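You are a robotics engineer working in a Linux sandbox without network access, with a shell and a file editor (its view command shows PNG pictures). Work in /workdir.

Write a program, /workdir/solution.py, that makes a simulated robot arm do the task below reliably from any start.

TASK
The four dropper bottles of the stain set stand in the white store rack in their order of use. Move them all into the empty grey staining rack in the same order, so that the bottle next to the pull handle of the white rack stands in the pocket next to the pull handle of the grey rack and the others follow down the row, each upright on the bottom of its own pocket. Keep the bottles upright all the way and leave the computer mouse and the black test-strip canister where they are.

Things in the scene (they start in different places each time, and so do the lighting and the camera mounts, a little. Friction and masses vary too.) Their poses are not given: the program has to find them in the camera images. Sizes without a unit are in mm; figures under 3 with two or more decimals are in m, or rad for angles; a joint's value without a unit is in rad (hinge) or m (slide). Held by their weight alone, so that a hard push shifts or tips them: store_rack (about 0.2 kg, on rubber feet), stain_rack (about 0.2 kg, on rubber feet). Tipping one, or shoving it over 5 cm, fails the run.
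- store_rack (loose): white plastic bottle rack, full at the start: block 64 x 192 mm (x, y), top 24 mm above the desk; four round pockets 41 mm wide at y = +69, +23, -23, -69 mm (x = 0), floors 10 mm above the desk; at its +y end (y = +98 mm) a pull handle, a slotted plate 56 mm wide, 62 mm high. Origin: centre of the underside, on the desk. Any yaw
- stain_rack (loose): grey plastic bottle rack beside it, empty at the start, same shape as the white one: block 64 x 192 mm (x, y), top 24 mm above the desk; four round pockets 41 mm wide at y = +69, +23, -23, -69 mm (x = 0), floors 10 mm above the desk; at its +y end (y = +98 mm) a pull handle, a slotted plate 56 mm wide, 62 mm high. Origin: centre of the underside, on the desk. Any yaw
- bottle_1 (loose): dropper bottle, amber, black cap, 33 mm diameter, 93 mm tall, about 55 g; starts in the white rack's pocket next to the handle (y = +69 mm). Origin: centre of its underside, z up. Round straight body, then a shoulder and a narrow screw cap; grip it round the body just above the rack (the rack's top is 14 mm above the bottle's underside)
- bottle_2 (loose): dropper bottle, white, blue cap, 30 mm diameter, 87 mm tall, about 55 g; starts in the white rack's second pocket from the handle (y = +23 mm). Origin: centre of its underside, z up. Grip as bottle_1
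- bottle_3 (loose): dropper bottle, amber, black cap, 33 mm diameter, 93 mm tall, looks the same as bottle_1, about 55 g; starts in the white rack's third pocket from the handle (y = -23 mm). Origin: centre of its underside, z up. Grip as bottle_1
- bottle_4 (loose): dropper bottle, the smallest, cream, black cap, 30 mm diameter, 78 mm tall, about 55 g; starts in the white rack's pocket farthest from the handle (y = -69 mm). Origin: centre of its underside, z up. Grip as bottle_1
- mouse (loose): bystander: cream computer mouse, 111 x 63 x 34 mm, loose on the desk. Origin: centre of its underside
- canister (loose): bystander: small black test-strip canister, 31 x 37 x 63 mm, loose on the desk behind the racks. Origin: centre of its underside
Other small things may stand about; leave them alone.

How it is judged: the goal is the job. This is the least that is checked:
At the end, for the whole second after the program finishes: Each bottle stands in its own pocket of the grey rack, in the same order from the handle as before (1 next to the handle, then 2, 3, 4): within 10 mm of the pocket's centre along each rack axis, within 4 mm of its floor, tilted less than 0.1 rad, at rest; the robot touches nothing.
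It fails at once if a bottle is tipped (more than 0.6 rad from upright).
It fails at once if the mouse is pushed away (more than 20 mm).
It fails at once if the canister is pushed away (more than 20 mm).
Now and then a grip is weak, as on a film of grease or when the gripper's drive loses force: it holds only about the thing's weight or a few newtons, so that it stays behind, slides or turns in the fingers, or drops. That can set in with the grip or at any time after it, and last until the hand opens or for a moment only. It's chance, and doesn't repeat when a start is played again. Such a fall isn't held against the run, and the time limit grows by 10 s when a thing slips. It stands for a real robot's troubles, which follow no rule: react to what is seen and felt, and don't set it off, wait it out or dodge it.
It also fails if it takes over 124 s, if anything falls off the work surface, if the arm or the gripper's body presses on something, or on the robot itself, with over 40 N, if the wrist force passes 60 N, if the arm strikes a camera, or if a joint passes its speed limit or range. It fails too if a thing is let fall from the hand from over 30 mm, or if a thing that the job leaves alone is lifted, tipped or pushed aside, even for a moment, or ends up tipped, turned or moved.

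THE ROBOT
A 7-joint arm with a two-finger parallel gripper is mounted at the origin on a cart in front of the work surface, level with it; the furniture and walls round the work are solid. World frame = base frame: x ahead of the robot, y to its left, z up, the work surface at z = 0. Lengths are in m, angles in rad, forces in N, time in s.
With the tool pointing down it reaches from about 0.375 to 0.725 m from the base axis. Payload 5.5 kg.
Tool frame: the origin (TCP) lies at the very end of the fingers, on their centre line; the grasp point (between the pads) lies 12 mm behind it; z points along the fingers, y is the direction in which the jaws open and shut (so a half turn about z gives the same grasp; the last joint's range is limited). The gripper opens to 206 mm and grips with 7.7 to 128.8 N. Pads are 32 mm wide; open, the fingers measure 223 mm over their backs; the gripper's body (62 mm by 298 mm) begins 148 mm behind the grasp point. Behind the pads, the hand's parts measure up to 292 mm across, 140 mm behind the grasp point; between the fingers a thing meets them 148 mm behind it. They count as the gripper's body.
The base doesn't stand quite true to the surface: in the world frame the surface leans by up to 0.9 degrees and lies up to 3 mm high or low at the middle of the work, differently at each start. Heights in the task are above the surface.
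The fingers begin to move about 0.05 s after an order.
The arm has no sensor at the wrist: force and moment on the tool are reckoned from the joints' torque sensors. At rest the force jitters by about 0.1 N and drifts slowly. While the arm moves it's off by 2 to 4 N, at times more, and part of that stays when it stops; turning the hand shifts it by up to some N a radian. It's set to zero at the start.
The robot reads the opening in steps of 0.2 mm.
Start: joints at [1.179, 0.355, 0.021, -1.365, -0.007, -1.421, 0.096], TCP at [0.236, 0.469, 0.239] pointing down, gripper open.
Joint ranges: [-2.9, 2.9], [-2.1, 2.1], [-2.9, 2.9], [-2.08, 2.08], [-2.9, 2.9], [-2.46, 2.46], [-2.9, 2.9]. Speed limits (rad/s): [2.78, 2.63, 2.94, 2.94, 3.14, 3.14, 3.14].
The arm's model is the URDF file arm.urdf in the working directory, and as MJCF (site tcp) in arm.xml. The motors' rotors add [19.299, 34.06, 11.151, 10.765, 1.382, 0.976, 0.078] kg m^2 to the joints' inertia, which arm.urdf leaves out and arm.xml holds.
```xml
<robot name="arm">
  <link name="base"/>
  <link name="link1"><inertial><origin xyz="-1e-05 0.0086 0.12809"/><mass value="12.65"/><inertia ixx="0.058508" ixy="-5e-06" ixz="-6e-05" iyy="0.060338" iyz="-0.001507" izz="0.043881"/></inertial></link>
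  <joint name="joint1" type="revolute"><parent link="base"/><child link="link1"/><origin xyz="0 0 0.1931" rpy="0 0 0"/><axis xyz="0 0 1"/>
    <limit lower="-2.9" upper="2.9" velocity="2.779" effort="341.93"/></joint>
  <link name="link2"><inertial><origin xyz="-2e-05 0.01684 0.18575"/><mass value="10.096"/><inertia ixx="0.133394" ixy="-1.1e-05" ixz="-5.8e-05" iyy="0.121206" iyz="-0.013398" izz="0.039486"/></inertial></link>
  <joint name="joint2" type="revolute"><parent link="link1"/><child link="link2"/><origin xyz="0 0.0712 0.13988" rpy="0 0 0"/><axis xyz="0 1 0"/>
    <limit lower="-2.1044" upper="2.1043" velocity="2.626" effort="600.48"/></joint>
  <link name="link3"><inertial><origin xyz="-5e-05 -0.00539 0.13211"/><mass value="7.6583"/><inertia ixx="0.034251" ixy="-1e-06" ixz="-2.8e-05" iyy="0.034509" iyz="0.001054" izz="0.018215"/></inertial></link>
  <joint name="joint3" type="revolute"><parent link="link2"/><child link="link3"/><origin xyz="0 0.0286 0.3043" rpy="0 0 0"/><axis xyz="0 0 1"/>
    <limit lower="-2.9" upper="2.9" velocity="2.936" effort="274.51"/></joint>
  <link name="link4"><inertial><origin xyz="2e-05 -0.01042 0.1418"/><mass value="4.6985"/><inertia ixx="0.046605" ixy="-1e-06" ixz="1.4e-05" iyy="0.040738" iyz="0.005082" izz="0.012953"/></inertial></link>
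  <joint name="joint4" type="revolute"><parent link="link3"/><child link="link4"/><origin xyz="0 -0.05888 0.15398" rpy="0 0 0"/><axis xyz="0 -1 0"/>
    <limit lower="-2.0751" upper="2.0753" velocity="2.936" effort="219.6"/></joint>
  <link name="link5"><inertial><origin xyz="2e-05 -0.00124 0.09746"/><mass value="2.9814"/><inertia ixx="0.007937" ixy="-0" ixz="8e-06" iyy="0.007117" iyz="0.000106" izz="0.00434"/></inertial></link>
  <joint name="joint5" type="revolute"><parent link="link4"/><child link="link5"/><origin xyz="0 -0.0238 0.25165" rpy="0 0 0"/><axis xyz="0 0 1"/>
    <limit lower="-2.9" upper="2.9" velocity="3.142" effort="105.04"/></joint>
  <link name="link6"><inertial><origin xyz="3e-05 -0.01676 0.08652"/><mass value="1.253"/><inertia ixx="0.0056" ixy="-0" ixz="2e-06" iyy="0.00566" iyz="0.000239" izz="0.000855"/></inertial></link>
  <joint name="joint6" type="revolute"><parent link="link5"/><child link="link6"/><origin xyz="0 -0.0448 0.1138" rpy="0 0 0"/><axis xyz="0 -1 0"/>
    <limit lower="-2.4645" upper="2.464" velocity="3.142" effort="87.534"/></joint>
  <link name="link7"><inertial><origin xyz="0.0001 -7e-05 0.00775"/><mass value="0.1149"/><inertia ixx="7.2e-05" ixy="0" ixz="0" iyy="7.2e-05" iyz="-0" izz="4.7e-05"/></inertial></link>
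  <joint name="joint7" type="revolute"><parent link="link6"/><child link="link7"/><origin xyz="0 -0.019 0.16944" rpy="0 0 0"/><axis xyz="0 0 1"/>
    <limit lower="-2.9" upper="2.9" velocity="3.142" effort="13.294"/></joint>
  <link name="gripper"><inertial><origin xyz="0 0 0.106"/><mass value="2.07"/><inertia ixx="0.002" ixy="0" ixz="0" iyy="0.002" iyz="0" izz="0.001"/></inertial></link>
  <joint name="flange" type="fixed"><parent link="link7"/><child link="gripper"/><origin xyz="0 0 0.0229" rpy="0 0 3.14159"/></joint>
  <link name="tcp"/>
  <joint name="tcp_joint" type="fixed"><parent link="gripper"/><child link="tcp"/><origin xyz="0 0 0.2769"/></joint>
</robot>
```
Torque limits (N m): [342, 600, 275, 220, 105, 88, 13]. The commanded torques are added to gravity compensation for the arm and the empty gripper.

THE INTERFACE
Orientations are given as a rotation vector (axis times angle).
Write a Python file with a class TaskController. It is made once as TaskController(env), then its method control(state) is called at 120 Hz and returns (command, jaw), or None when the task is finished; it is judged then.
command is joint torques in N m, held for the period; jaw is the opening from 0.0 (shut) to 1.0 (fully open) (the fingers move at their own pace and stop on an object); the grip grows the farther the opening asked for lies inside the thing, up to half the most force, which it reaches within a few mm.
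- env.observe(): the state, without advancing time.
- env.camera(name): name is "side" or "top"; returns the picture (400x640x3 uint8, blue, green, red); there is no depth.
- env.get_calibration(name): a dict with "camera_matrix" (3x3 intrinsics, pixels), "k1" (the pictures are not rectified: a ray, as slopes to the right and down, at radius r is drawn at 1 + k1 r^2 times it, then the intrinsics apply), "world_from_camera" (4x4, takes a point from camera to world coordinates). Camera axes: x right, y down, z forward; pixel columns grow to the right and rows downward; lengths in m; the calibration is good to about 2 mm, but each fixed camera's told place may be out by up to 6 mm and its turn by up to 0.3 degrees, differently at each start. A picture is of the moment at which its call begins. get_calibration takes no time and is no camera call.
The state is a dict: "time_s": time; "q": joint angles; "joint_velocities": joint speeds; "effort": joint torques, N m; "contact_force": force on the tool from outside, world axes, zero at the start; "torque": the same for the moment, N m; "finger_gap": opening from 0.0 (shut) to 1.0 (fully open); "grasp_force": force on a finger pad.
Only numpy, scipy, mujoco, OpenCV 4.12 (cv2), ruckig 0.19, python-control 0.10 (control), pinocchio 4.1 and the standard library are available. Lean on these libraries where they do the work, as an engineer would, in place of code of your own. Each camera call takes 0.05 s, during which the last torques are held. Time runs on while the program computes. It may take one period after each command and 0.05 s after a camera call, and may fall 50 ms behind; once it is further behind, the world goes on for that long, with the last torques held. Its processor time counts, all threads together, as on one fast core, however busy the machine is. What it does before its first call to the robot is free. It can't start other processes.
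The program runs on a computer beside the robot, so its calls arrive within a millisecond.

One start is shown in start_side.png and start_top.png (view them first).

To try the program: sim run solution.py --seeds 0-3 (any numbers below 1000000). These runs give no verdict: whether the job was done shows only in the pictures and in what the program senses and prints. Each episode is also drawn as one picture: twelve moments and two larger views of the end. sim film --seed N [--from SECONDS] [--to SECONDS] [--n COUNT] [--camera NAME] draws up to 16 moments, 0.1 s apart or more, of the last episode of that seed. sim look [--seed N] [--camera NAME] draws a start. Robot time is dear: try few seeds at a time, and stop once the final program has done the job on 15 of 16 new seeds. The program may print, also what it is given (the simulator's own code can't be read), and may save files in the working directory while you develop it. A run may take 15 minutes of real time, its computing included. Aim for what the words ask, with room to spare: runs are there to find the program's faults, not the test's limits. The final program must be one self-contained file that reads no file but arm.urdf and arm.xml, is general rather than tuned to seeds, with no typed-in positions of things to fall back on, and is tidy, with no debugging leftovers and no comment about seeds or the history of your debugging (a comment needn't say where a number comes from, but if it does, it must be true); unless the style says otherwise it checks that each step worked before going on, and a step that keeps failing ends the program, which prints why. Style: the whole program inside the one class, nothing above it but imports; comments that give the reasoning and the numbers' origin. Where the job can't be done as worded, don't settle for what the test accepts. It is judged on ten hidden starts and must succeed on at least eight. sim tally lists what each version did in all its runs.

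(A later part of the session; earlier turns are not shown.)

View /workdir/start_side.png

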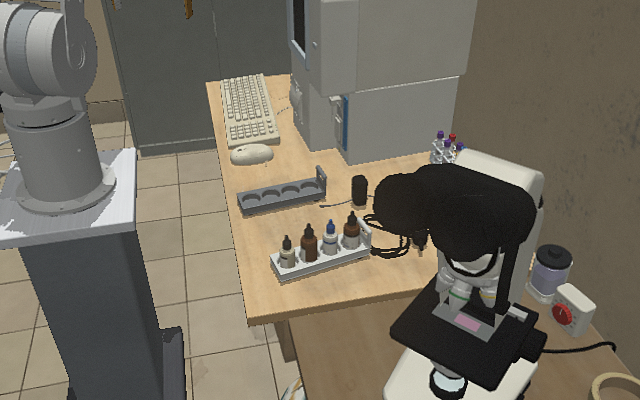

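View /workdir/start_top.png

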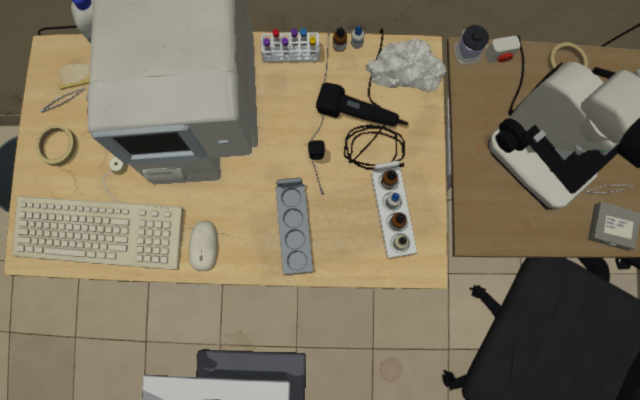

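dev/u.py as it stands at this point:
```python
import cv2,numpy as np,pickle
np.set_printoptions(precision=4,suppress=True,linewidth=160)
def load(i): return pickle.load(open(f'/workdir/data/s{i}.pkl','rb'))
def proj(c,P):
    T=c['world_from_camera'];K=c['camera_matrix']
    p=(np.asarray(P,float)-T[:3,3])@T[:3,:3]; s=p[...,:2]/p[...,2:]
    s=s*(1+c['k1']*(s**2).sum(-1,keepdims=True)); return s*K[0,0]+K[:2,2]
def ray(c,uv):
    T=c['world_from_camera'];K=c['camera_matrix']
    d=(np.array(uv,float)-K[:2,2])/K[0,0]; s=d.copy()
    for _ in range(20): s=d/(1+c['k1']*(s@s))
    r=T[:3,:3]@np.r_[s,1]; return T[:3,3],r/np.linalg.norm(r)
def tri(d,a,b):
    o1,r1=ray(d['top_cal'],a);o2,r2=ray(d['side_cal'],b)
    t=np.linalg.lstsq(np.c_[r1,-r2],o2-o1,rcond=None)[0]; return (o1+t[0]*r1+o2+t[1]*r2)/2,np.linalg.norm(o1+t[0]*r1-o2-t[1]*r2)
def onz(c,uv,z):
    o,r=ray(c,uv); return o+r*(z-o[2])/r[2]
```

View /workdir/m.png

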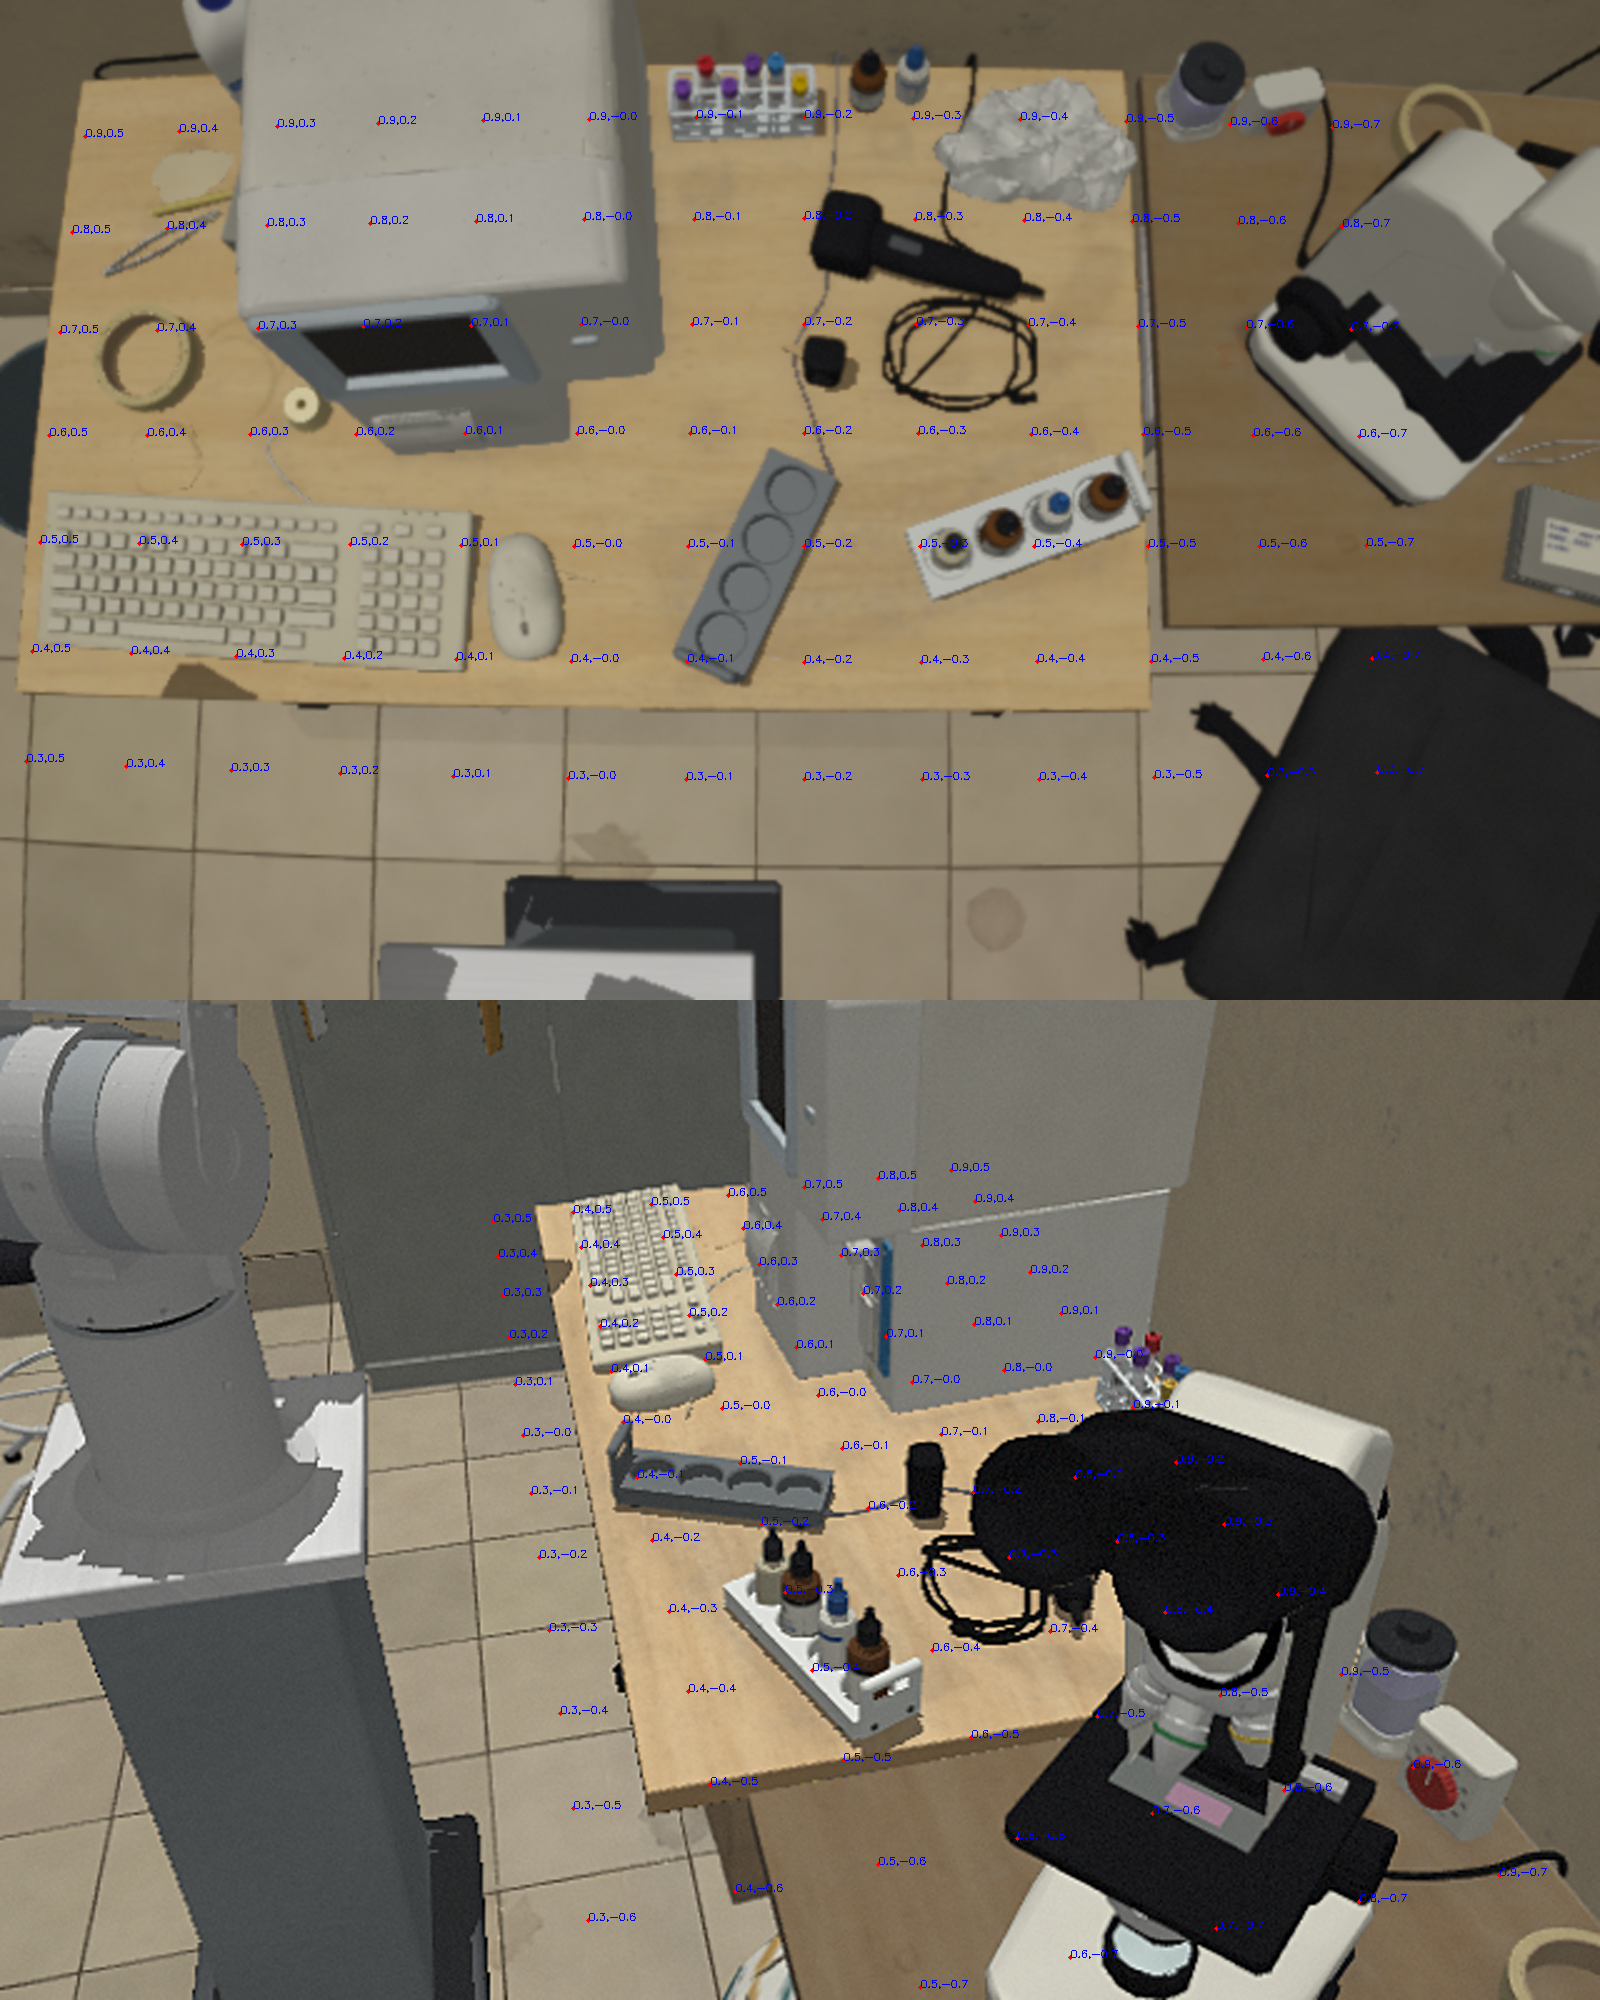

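```bash
cd /workdir/dev; python3 -c "
from u import *
out=[]
for s in (0,5):
  d=load(s)
  row=[]
  for n,(x0,y0) in (('top',(80,0)),('side',(260,0))):
    im=cv2.resize(d[n][y0:y0+200,x0:x0+220],None,fx=4.5,fy=4.5,interpolation=cv2.INTER_CUBIC)
    im=cv2.convertScaleAbs(im,alpha=1.7,beta=-60)
    for x in range(x0,x0+220,20): cv2.putText(im,str(x),(int((x-x0+.5)*4.5),12),0,.4,(0,0,255)); cv2.line(im,(int((x-x0+.5)*4.5),0),(int((x-x0+.5)*4.5),900),(0,0,255),1) if 0 else None
    for x in range(x0,x0+220,20):
      for y in range(0,200,20): cv2.circle(im,(int((x-x0+.5)*4.5),int((y+.5)*4.5)),1,(0,0,255),-1)
    for y in range(0,200,20): cv2.putText(im,str(y),(0,int((y+.5)*4.5)),0,.4,(0,0,255))
    row.append(im)
  out.append(np.hstack(row))
cv2.imwrite('../m.png',np.vstack(out))
# ground-plane rectified mean
ims=[]
X,Y=np.meshgrid(np.arange(.95,.3,-.001),np.arange(.3,-.75,-.001),indexing='ij')
for s in range(12):
  d=load(s); uv=proj(d['top_cal'],np.stack([X,Y,0*X],-1)).astype(np.float32)
  ims.append(cv2.remap(d['top'],uv[...,0],uv[...,1],cv2.INTER_LINEAR))
cv2.imwrite('../m2.png',np.mean(ims,0).astype(np.uint8))
"
```

View /workdir/m.png

View /workdir/m2.png

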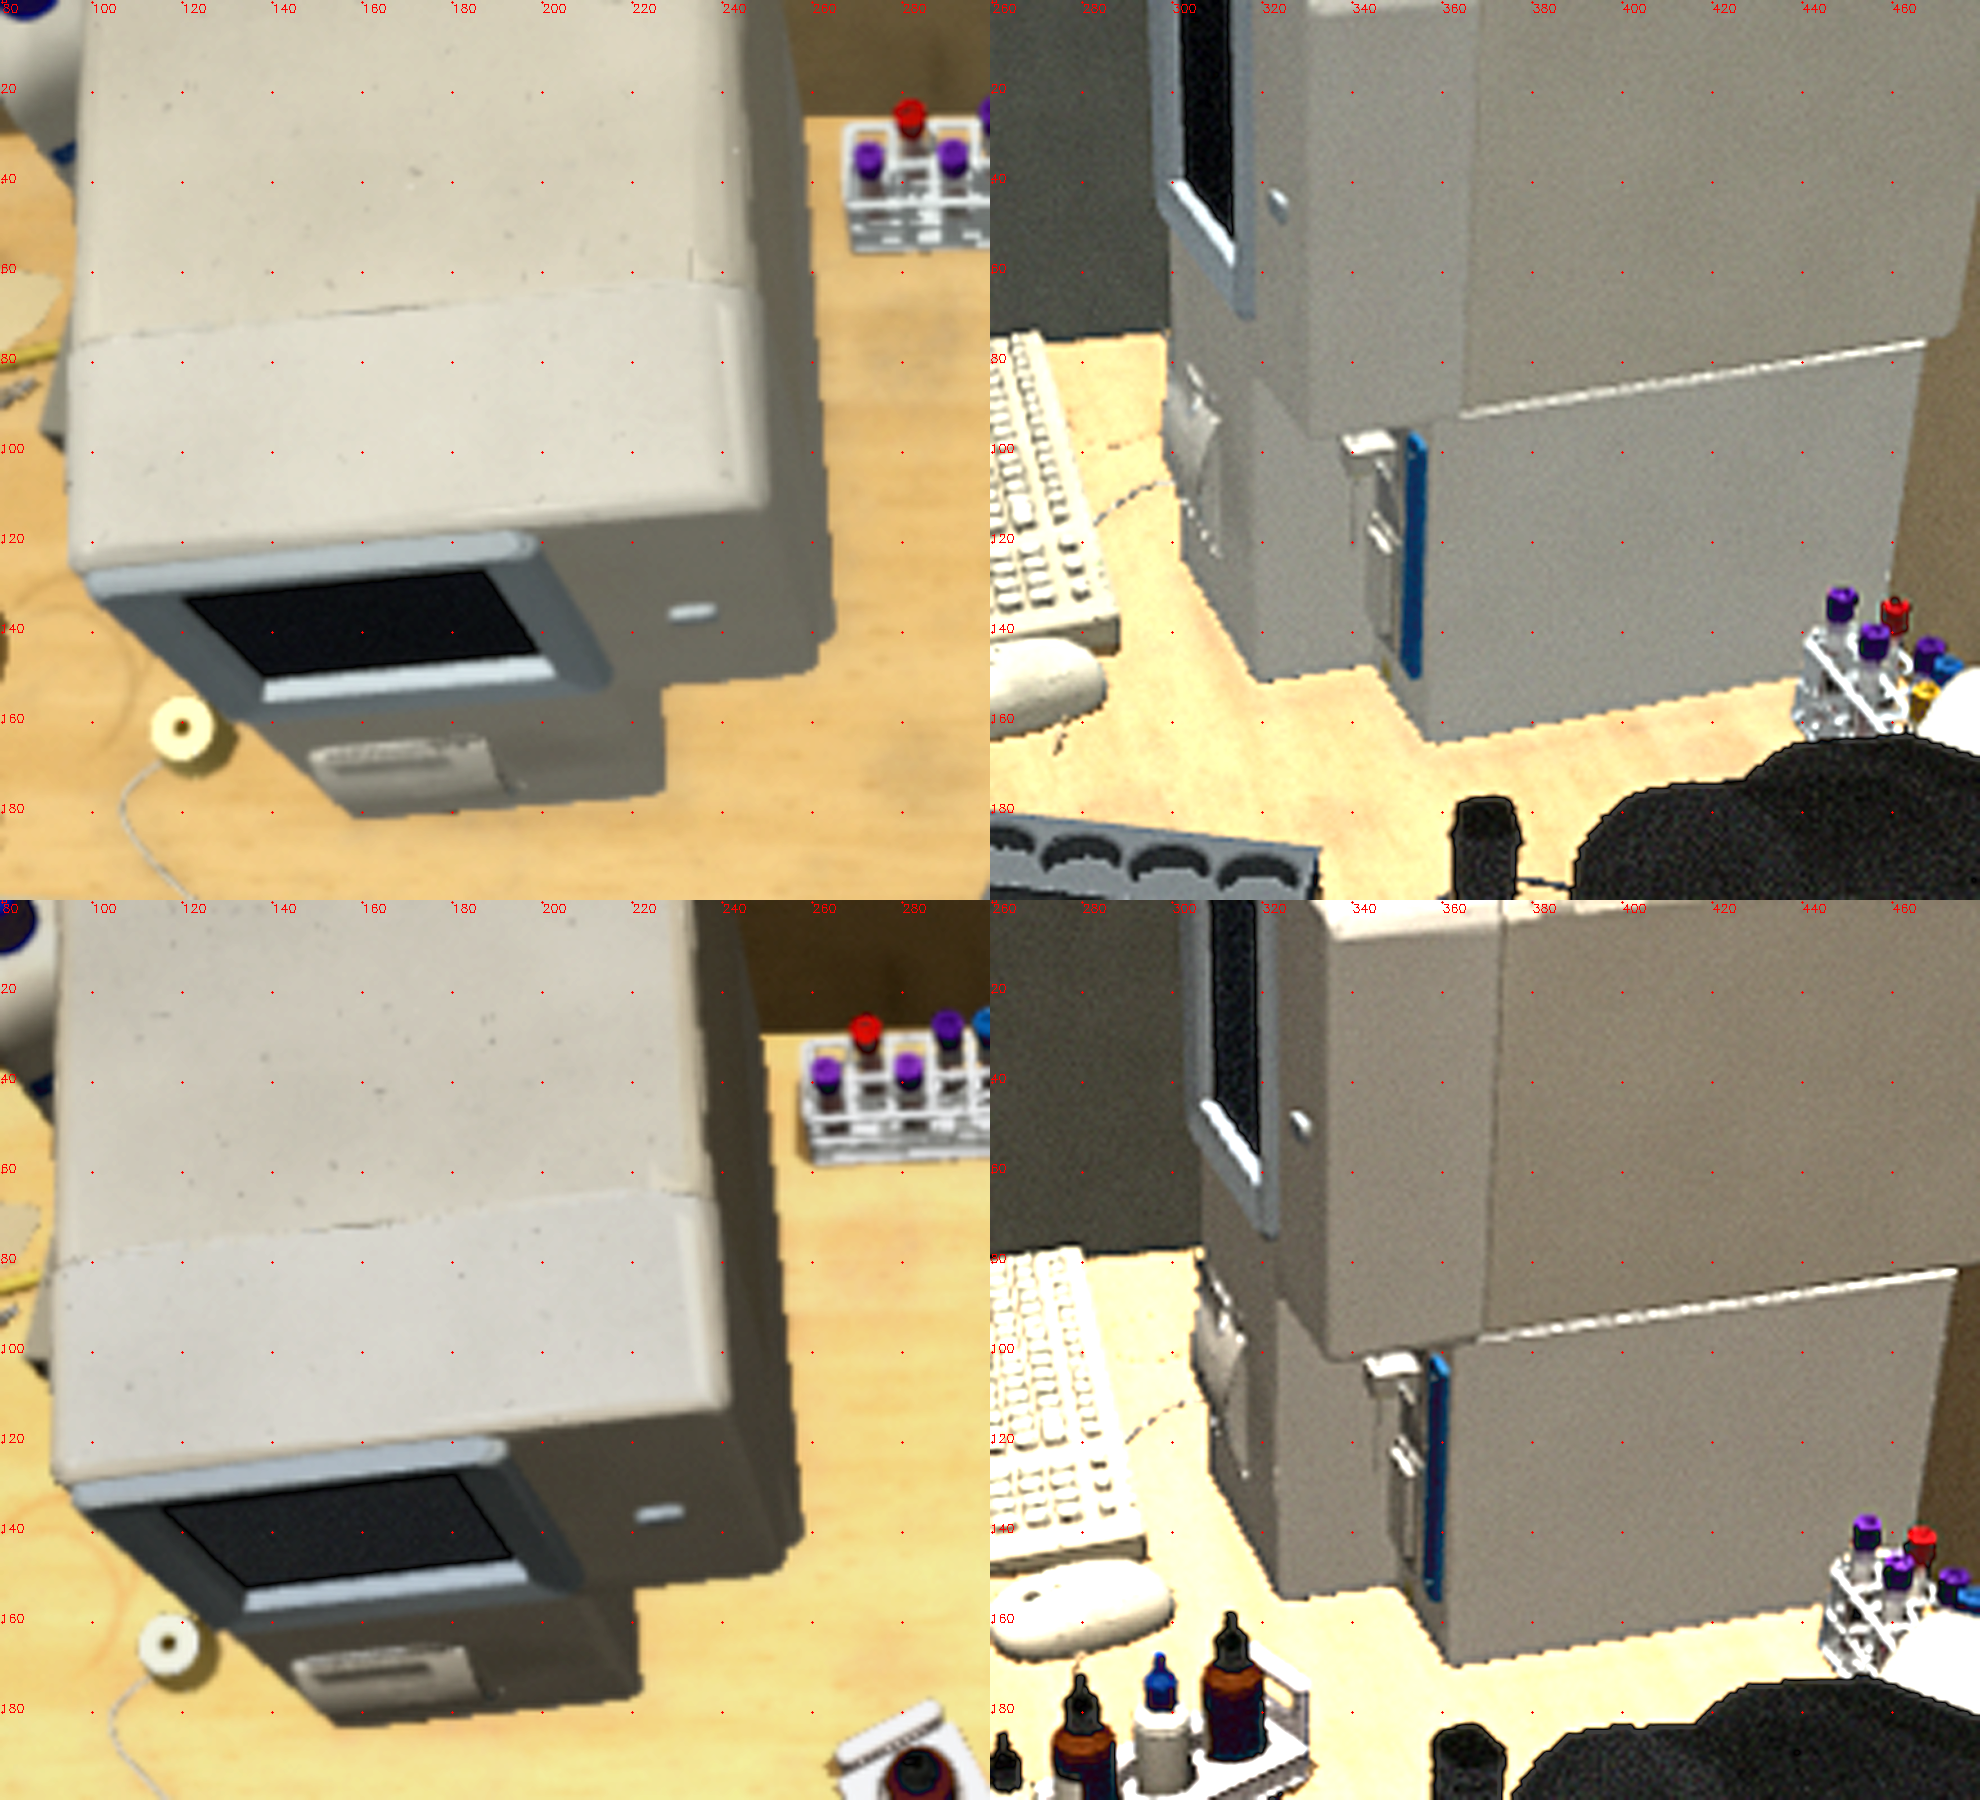

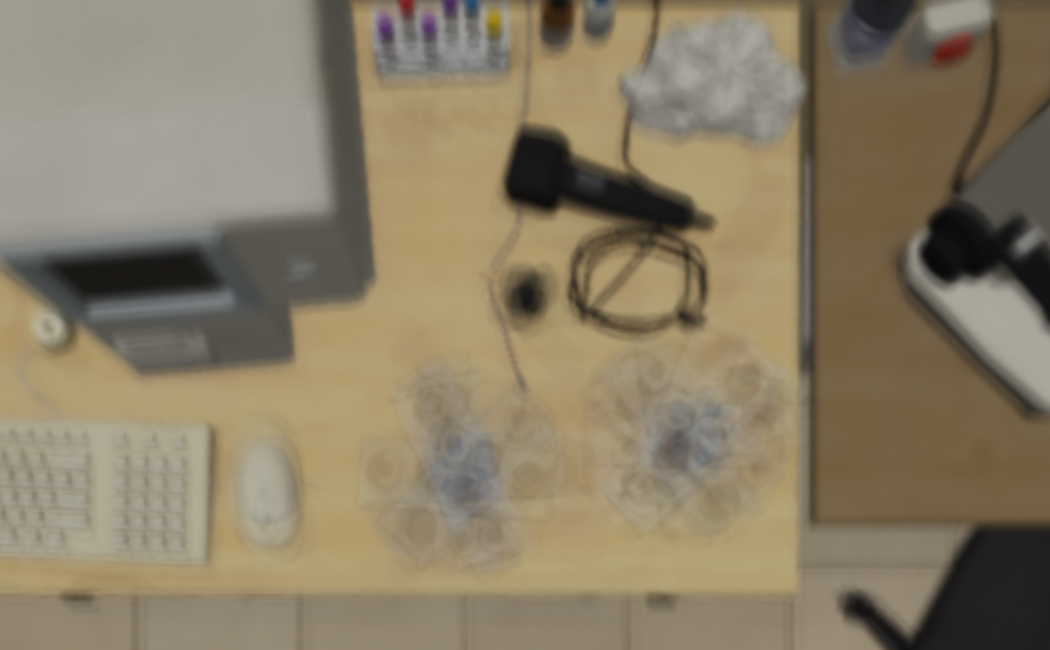

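```bash
cd /workdir/dev; python3 -c "
from u import *
d=load(0)
print('upper blk low corner',tri(d,(261,148),(331,96)))
print('upper blk top corner',tri(d,(250,111),(330,2)))
print('button',tri(d,(233,135.5),(323.5,45)))
print('lower corner',tri(d,(227,175),(320,151)))
print('screen',tri(d,(199,145),(313.5,52)), tri(d,(138,150.5),(302,39)))
print('bezel',tri(d,(215,152),(316,70)))
print('base',tri(d,(265,141),(359,165)))
d=load(5)
print('upper blk low corner',tri(d,(253,148),(336,101)))
print('upper blk top corner',tri(d,(242,112),(335,8)))
print('lower corner',tri(d,(222,176),(325,155)))
d=load(0)
print('micro knob', tri(d,(522,127),(450,385)), tri(d,(505,137),(400,360)))
print([ray(d['side_cal'],(390,205))])
"
cat > /workdir/dev/kin.py <<'E'
import mujoco,numpy as np
from scipy.spatial.transform import Rotation as R
np.set_printoptions(precision=3,suppress=True,linewidth=160)
m=mujoco.MjModel.from_xml_path('/workdir/arm.xml');d=mujoco.MjData(m)
d.qpos[:]=[1.179, 0.355, 0.021, -1.365, -0.007, -1.421, 0.096];mujoco.mj_forward(m,d)
print(d.site_xpos,d.site_xmat.reshape(3,3),d.xpos)
M=np.zeros((7,7));mujoco.mj_fullM(m,M,d.qM);print(M)
E
python3 /workdir/dev/kin.py; python3 -c "import mujoco;print(mujoco.__version__)"
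```

```text
upper blk low corner (array([ 0.5941, -0.0874,  0.2168]), np.float64(0.0067792499164106325))
upper blk top corner (array([ 0.5943, -0.0893,  0.4248]), np.float64(0.010593542602318285))
button (array([ 0.5875, -0.0494,  0.3206]), np.float64(0.007581352871865463))
lower corner (array([0.5871, 0.0046, 0.0207]), np.float64(0.007180588254788009))
screen (array([0.5805, 0.0165, 0.2802]), np.float64(0.011059623160138005)) (array([0.5753, 0.1303, 0.2689]), np.float64(0.009091919726663298))
bezel (array([ 0.5787, -0.0066,  0.2458]), np.float64(0.007295854172685312))
base (array([ 0.6658, -0.0761,  0.016 ]), np.float64(0.004838346667207895))
upper blk low corner (array([ 0.5906, -0.0889,  0.218 ]), np.float64(0.0003216949920224501))
upper blk top corner (array([ 0.5887, -0.0944,  0.4259]), np.float64(0.003901847912160539))
lower corner (array([0.5825, 0.001 , 0.0258]), np.float64(0.000919923580402829))
micro knob (array([ 0.6913, -0.6701, -0.0559]), np.float64(0.06825608695102255)) (array([ 0.6369, -0.6175, -0.0274]), np.float64(0.10797221047708022))
[(array([ 0.3088, -1.2559,  0.8079]), array([ 0.2821,  0.7533, -0.5941]))]
[[0.236 0.469 0.239]] [[ 0.45   0.893 -0.   ]
 [ 0.893 -0.45   0.001]
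 [ 0.001 -0.    -1.   ]] [[ 0.     0.     0.   ]
 [ 0.     0.     0.193]
 [-0.066  0.027  0.333]
 [-0.052  0.136  0.618]
 [ 0.023  0.164  0.762]
 [ 0.136  0.387  0.725]
 [ 0.218  0.476  0.708]
 [ 0.236  0.469  0.538]
 [ 0.236  0.469  0.515]]
3.10.0
Traceback (most recent call last):
  File "/workdir/dev/kin.py", line 7, in <module>
    M=np.zeros((7,7));mujoco.mj_fullM(m,M,d.qM);print(M)
                      ~~~~~~~~~~~~~~~^^^^^^^^^^
TypeError: mj_fullM(): incompatible function arguments. The following argument types are supported:
    1. (m: mujoco._structs.MjModel, d: mujoco._structs.MjData, dst: typing.Annotated[numpy.typing.NDArray[numpy.float64], "[m, n]", "flags.writeable", "flags.c_contiguous"]) -> None

Invoked with: <mujoco._structs.MjModel object at 0x7f65bb093670>, array([[0., 0., 0., 0., 0., 0., 0.],
       [0., 0., 0., 0., 0., 0., 0.],
       [0., 0., 0., 0., 0., 0., 0.],
       [0., 0., 0., 0., 0., 0., 0.],
       [0., 0., 0., 0., 0., 0., 0.],
       [0., 0., 0., 0., 0., 0., 0.],
       [0., 0., 0., 0., 0., 0., 0.]]), array([21.98 , 39.578, -0.533, 12.48 ,  0.449,  1.572, 12.051,  0.037, -1.215,  0.031,  1.598, -0.09 ,  0.341,  0.107,  0.383,  1.181, -0.007,  0.245,  0.104,
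        0.074,  0.037,  0.079, -0.   ,  0.   ,  0.   , -0.001, -0.   , -0.001])
```

```bash
cd /workdir; cat > dev/look.py <<'E'
import numpy as np, mujoco, pickle, time
from scipy.spatial.transform import Rotation as Rot
class TaskController:
    def __init__(s, env):
        s.env=env
        s.m=mujoco.MjModel.from_xml_path('arm.xml'); s.m.opt.gravity[:]=0
        s.d=mujoco.MjData(s.m); s.k=mujoco.MjData(s.m)
        s.st=env.observe(); s.qd=s.st['q'].copy(); s.vd=np.zeros(7); s.ad=np.zeros(7); s.I=np.zeros(7); s.jaw=1.
        s.log=[]; s.shots=[]
        s.g=s.run()
    def fk(s,q):
        s.k.qpos[:]=q; mujoco.mj_kinematics(s.m,s.k); mujoco.mj_comPos(s.m,s.k)
        J=np.zeros((6,7)); mujoco.mj_jacSite(s.m,s.k,J[:3],J[3:],0)
        return s.k.site_xpos[0].copy(),s.k.site_xmat[0].reshape(3,3).copy(),J
    def ik(s,p,R,q,n=3):
        q=q.copy(); idx=[0,1,3,4,5,6]
        for _ in range(n):
            p0,R0,J=s.fk(q); e=np.r_[p-p0,Rot.from_matrix(R@R0.T).as_rotvec()]
            q[idx]+=np.linalg.solve(J[:,idx],e)
        return q
    def R(s,yaw,tilt=0):
        return Rot.from_euler('ZYX',[yaw,tilt,np.pi]).as_matrix()
    def move(s,pose,T):
        a=s.pose.copy(); b=np.array(pose,float); t0=s.st['time_s']; h=1/120
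        def q(t):
            u=np.clip(t/T,0,1); x=a+(b-a)*u**3*(10-15*u+6*u*u); return s.ik(x[:3],s.R(x[3],x[4]),s.qd,2)
        while True:
            t=s.st['time_s']-t0
            q0,q1,q2=q(t-h),q(t),q(t+h)
            s.qd,s.vd,s.ad=q1,(q2-q0)/2/h,(q2-2*q1+q0)/h/h
            yield
            if t>T+h: break
        s.pose=b; s.vd=np.zeros(7); s.ad=np.zeros(7)
    def wait(s,T):
        t=s.st['time_s']
        while s.st['time_s']<t+T: yield
    def shot(s):
        yield from s.wait(.4)
        d={}
        for c in('top','side'):
            d[c+'_q']=s.st['q'].copy(); d[c]=s.env.camera(c); d[c+'_cal']=s.env.get_calibration(c)
            yield from s.wait(.1)
        d['state']=s.st; d['pose']=s.pose; s.shots.append(d)
    def run(s):
        p,R,_=s.fk(s.qd); s.pose=np.r_[p,np.arctan2(R[1,0],R[0,0]),0]
        yield from s.shot()
        s.jaw=.25
        yield from s.move([.40,.15,.2,0,0],2.)
        yield from s.move([.40,-.28,.2,0,0],2.)
        yield from s.shot()
        s.jaw=1
        yield from s.move([.42,-.28,.14,-np.pi/2,0],1.5)
        yield from s.shot()
        s.jaw=.2
        yield from s.wait(1)
        yield from s.shot()
        s.jaw=0
        yield from s.move([.48,-.30,.14,0,0],1.5)
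        yield from s.shot()
        yield from s.move([.50,-.30,.14,0,-.6],1.5)
        yield from s.shot()
        s.jaw=.5
        yield from s.wait(.6)
        yield from s.shot()
        yield from s.move([.50,-.30,.14,-.8,-.6],1.5)
        yield from s.shot()
        pickle.dump((s.shots,s.log),open('data/look.pkl','wb'))
    def control(s,st):
        s.st=st
        try: next(s.g)
        except StopIteration: return None
        d=s.d; d.qpos[:]=st['q']; d.qvel[:]=s.vd; mujoco.mj_forward(s.m,d)
        M=np.zeros((7,7)); mujoco.mj_fullM(s.m,d,M)
        e=s.qd-st['q']; s.I+=e/120
        w=25.
        tau=M@(s.ad+w*w*e+2*.9*w*(s.vd-st['joint_velocities'])+w**3/6*s.I)+d.qfrc_bias
        s.log.append(dict(st,qd=s.qd.copy(),vd=s.vd.copy(),tau=tau,ep=s.fk(s.qd)[0]-s.fk(st['q'])[0],jaw=s.jaw))
        return tau,s.jaw
E
sim run dev/look.py --seeds 0; python3 -c "import matplotlib"; cd dev;python3 -c "
from u import *
S,L=pickle.load(open('../data/look.pkl','rb'))
cv2.imwrite('../m.png',np.vstack([np.hstack([s['top'][:,130:560],s['side'][:,100:530],t['top'][:,130:560],t['side'][:,100:530]]) for s,t in zip(S[::2],S[1::2])]))
for l in L[::20]: print('%.2f'%l['time_s'],l['ep']*1e3,(l['qd']-l['q'])*1e3,l['contact_force'].round(1),'%.3f'%l['finger_gap'],l['grasp_force'])
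"
```

View /workdir/m.png

```text
seed 0: stopped at 15.10 s: joint 7 passed its speed limit (15.1 s)
  peaks (forces smoothed over 0.04 s; joint_speed as a share of its limit): {'wrist_N': 24.91, 'joint_speed': 1.12}
seed 0 drawn, picture: /workdir/pics/film_13_0.png
1 run
Traceback (most recent call last):
  File "<string>", line 3, in <module>
    S,L=pickle.load(open('../data/look.pkl','rb'))
                    ~~~~^^^^^^^^^^^^^^^^^^^^^^^^^
FileNotFoundError: [Errno 2] No such file or directory: '../data/look.pkl'
```

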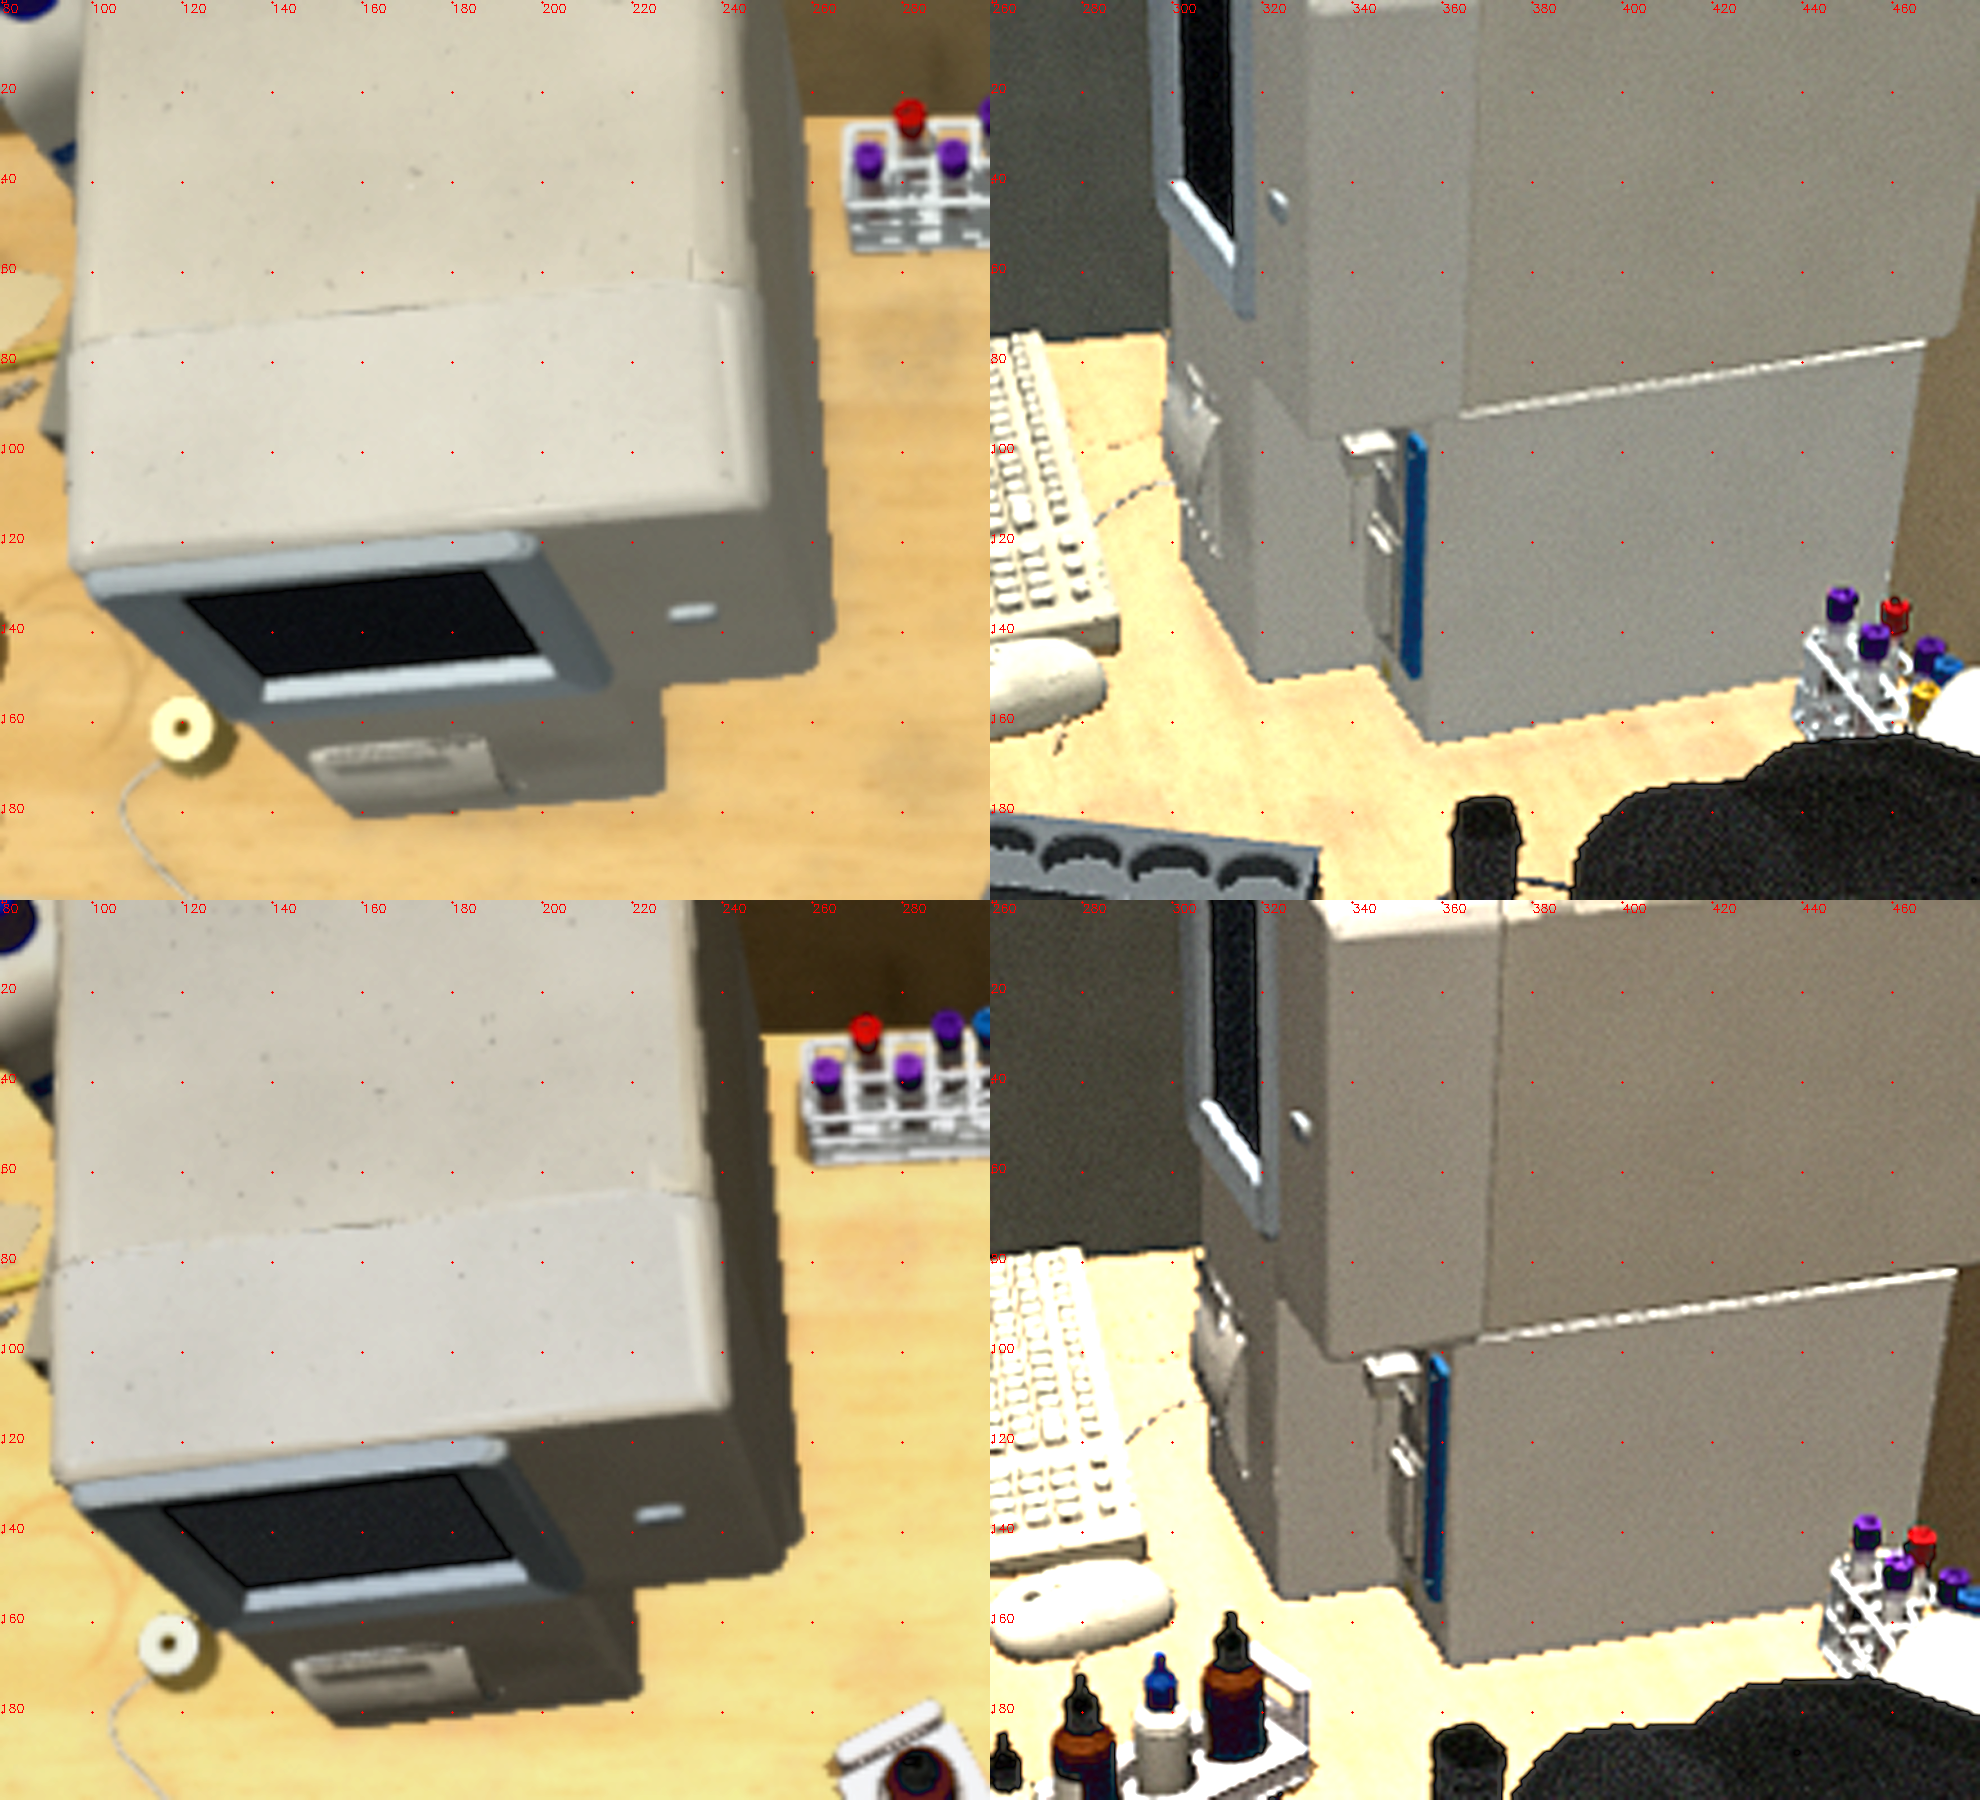

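View /workdir/pics/film_13_0.png

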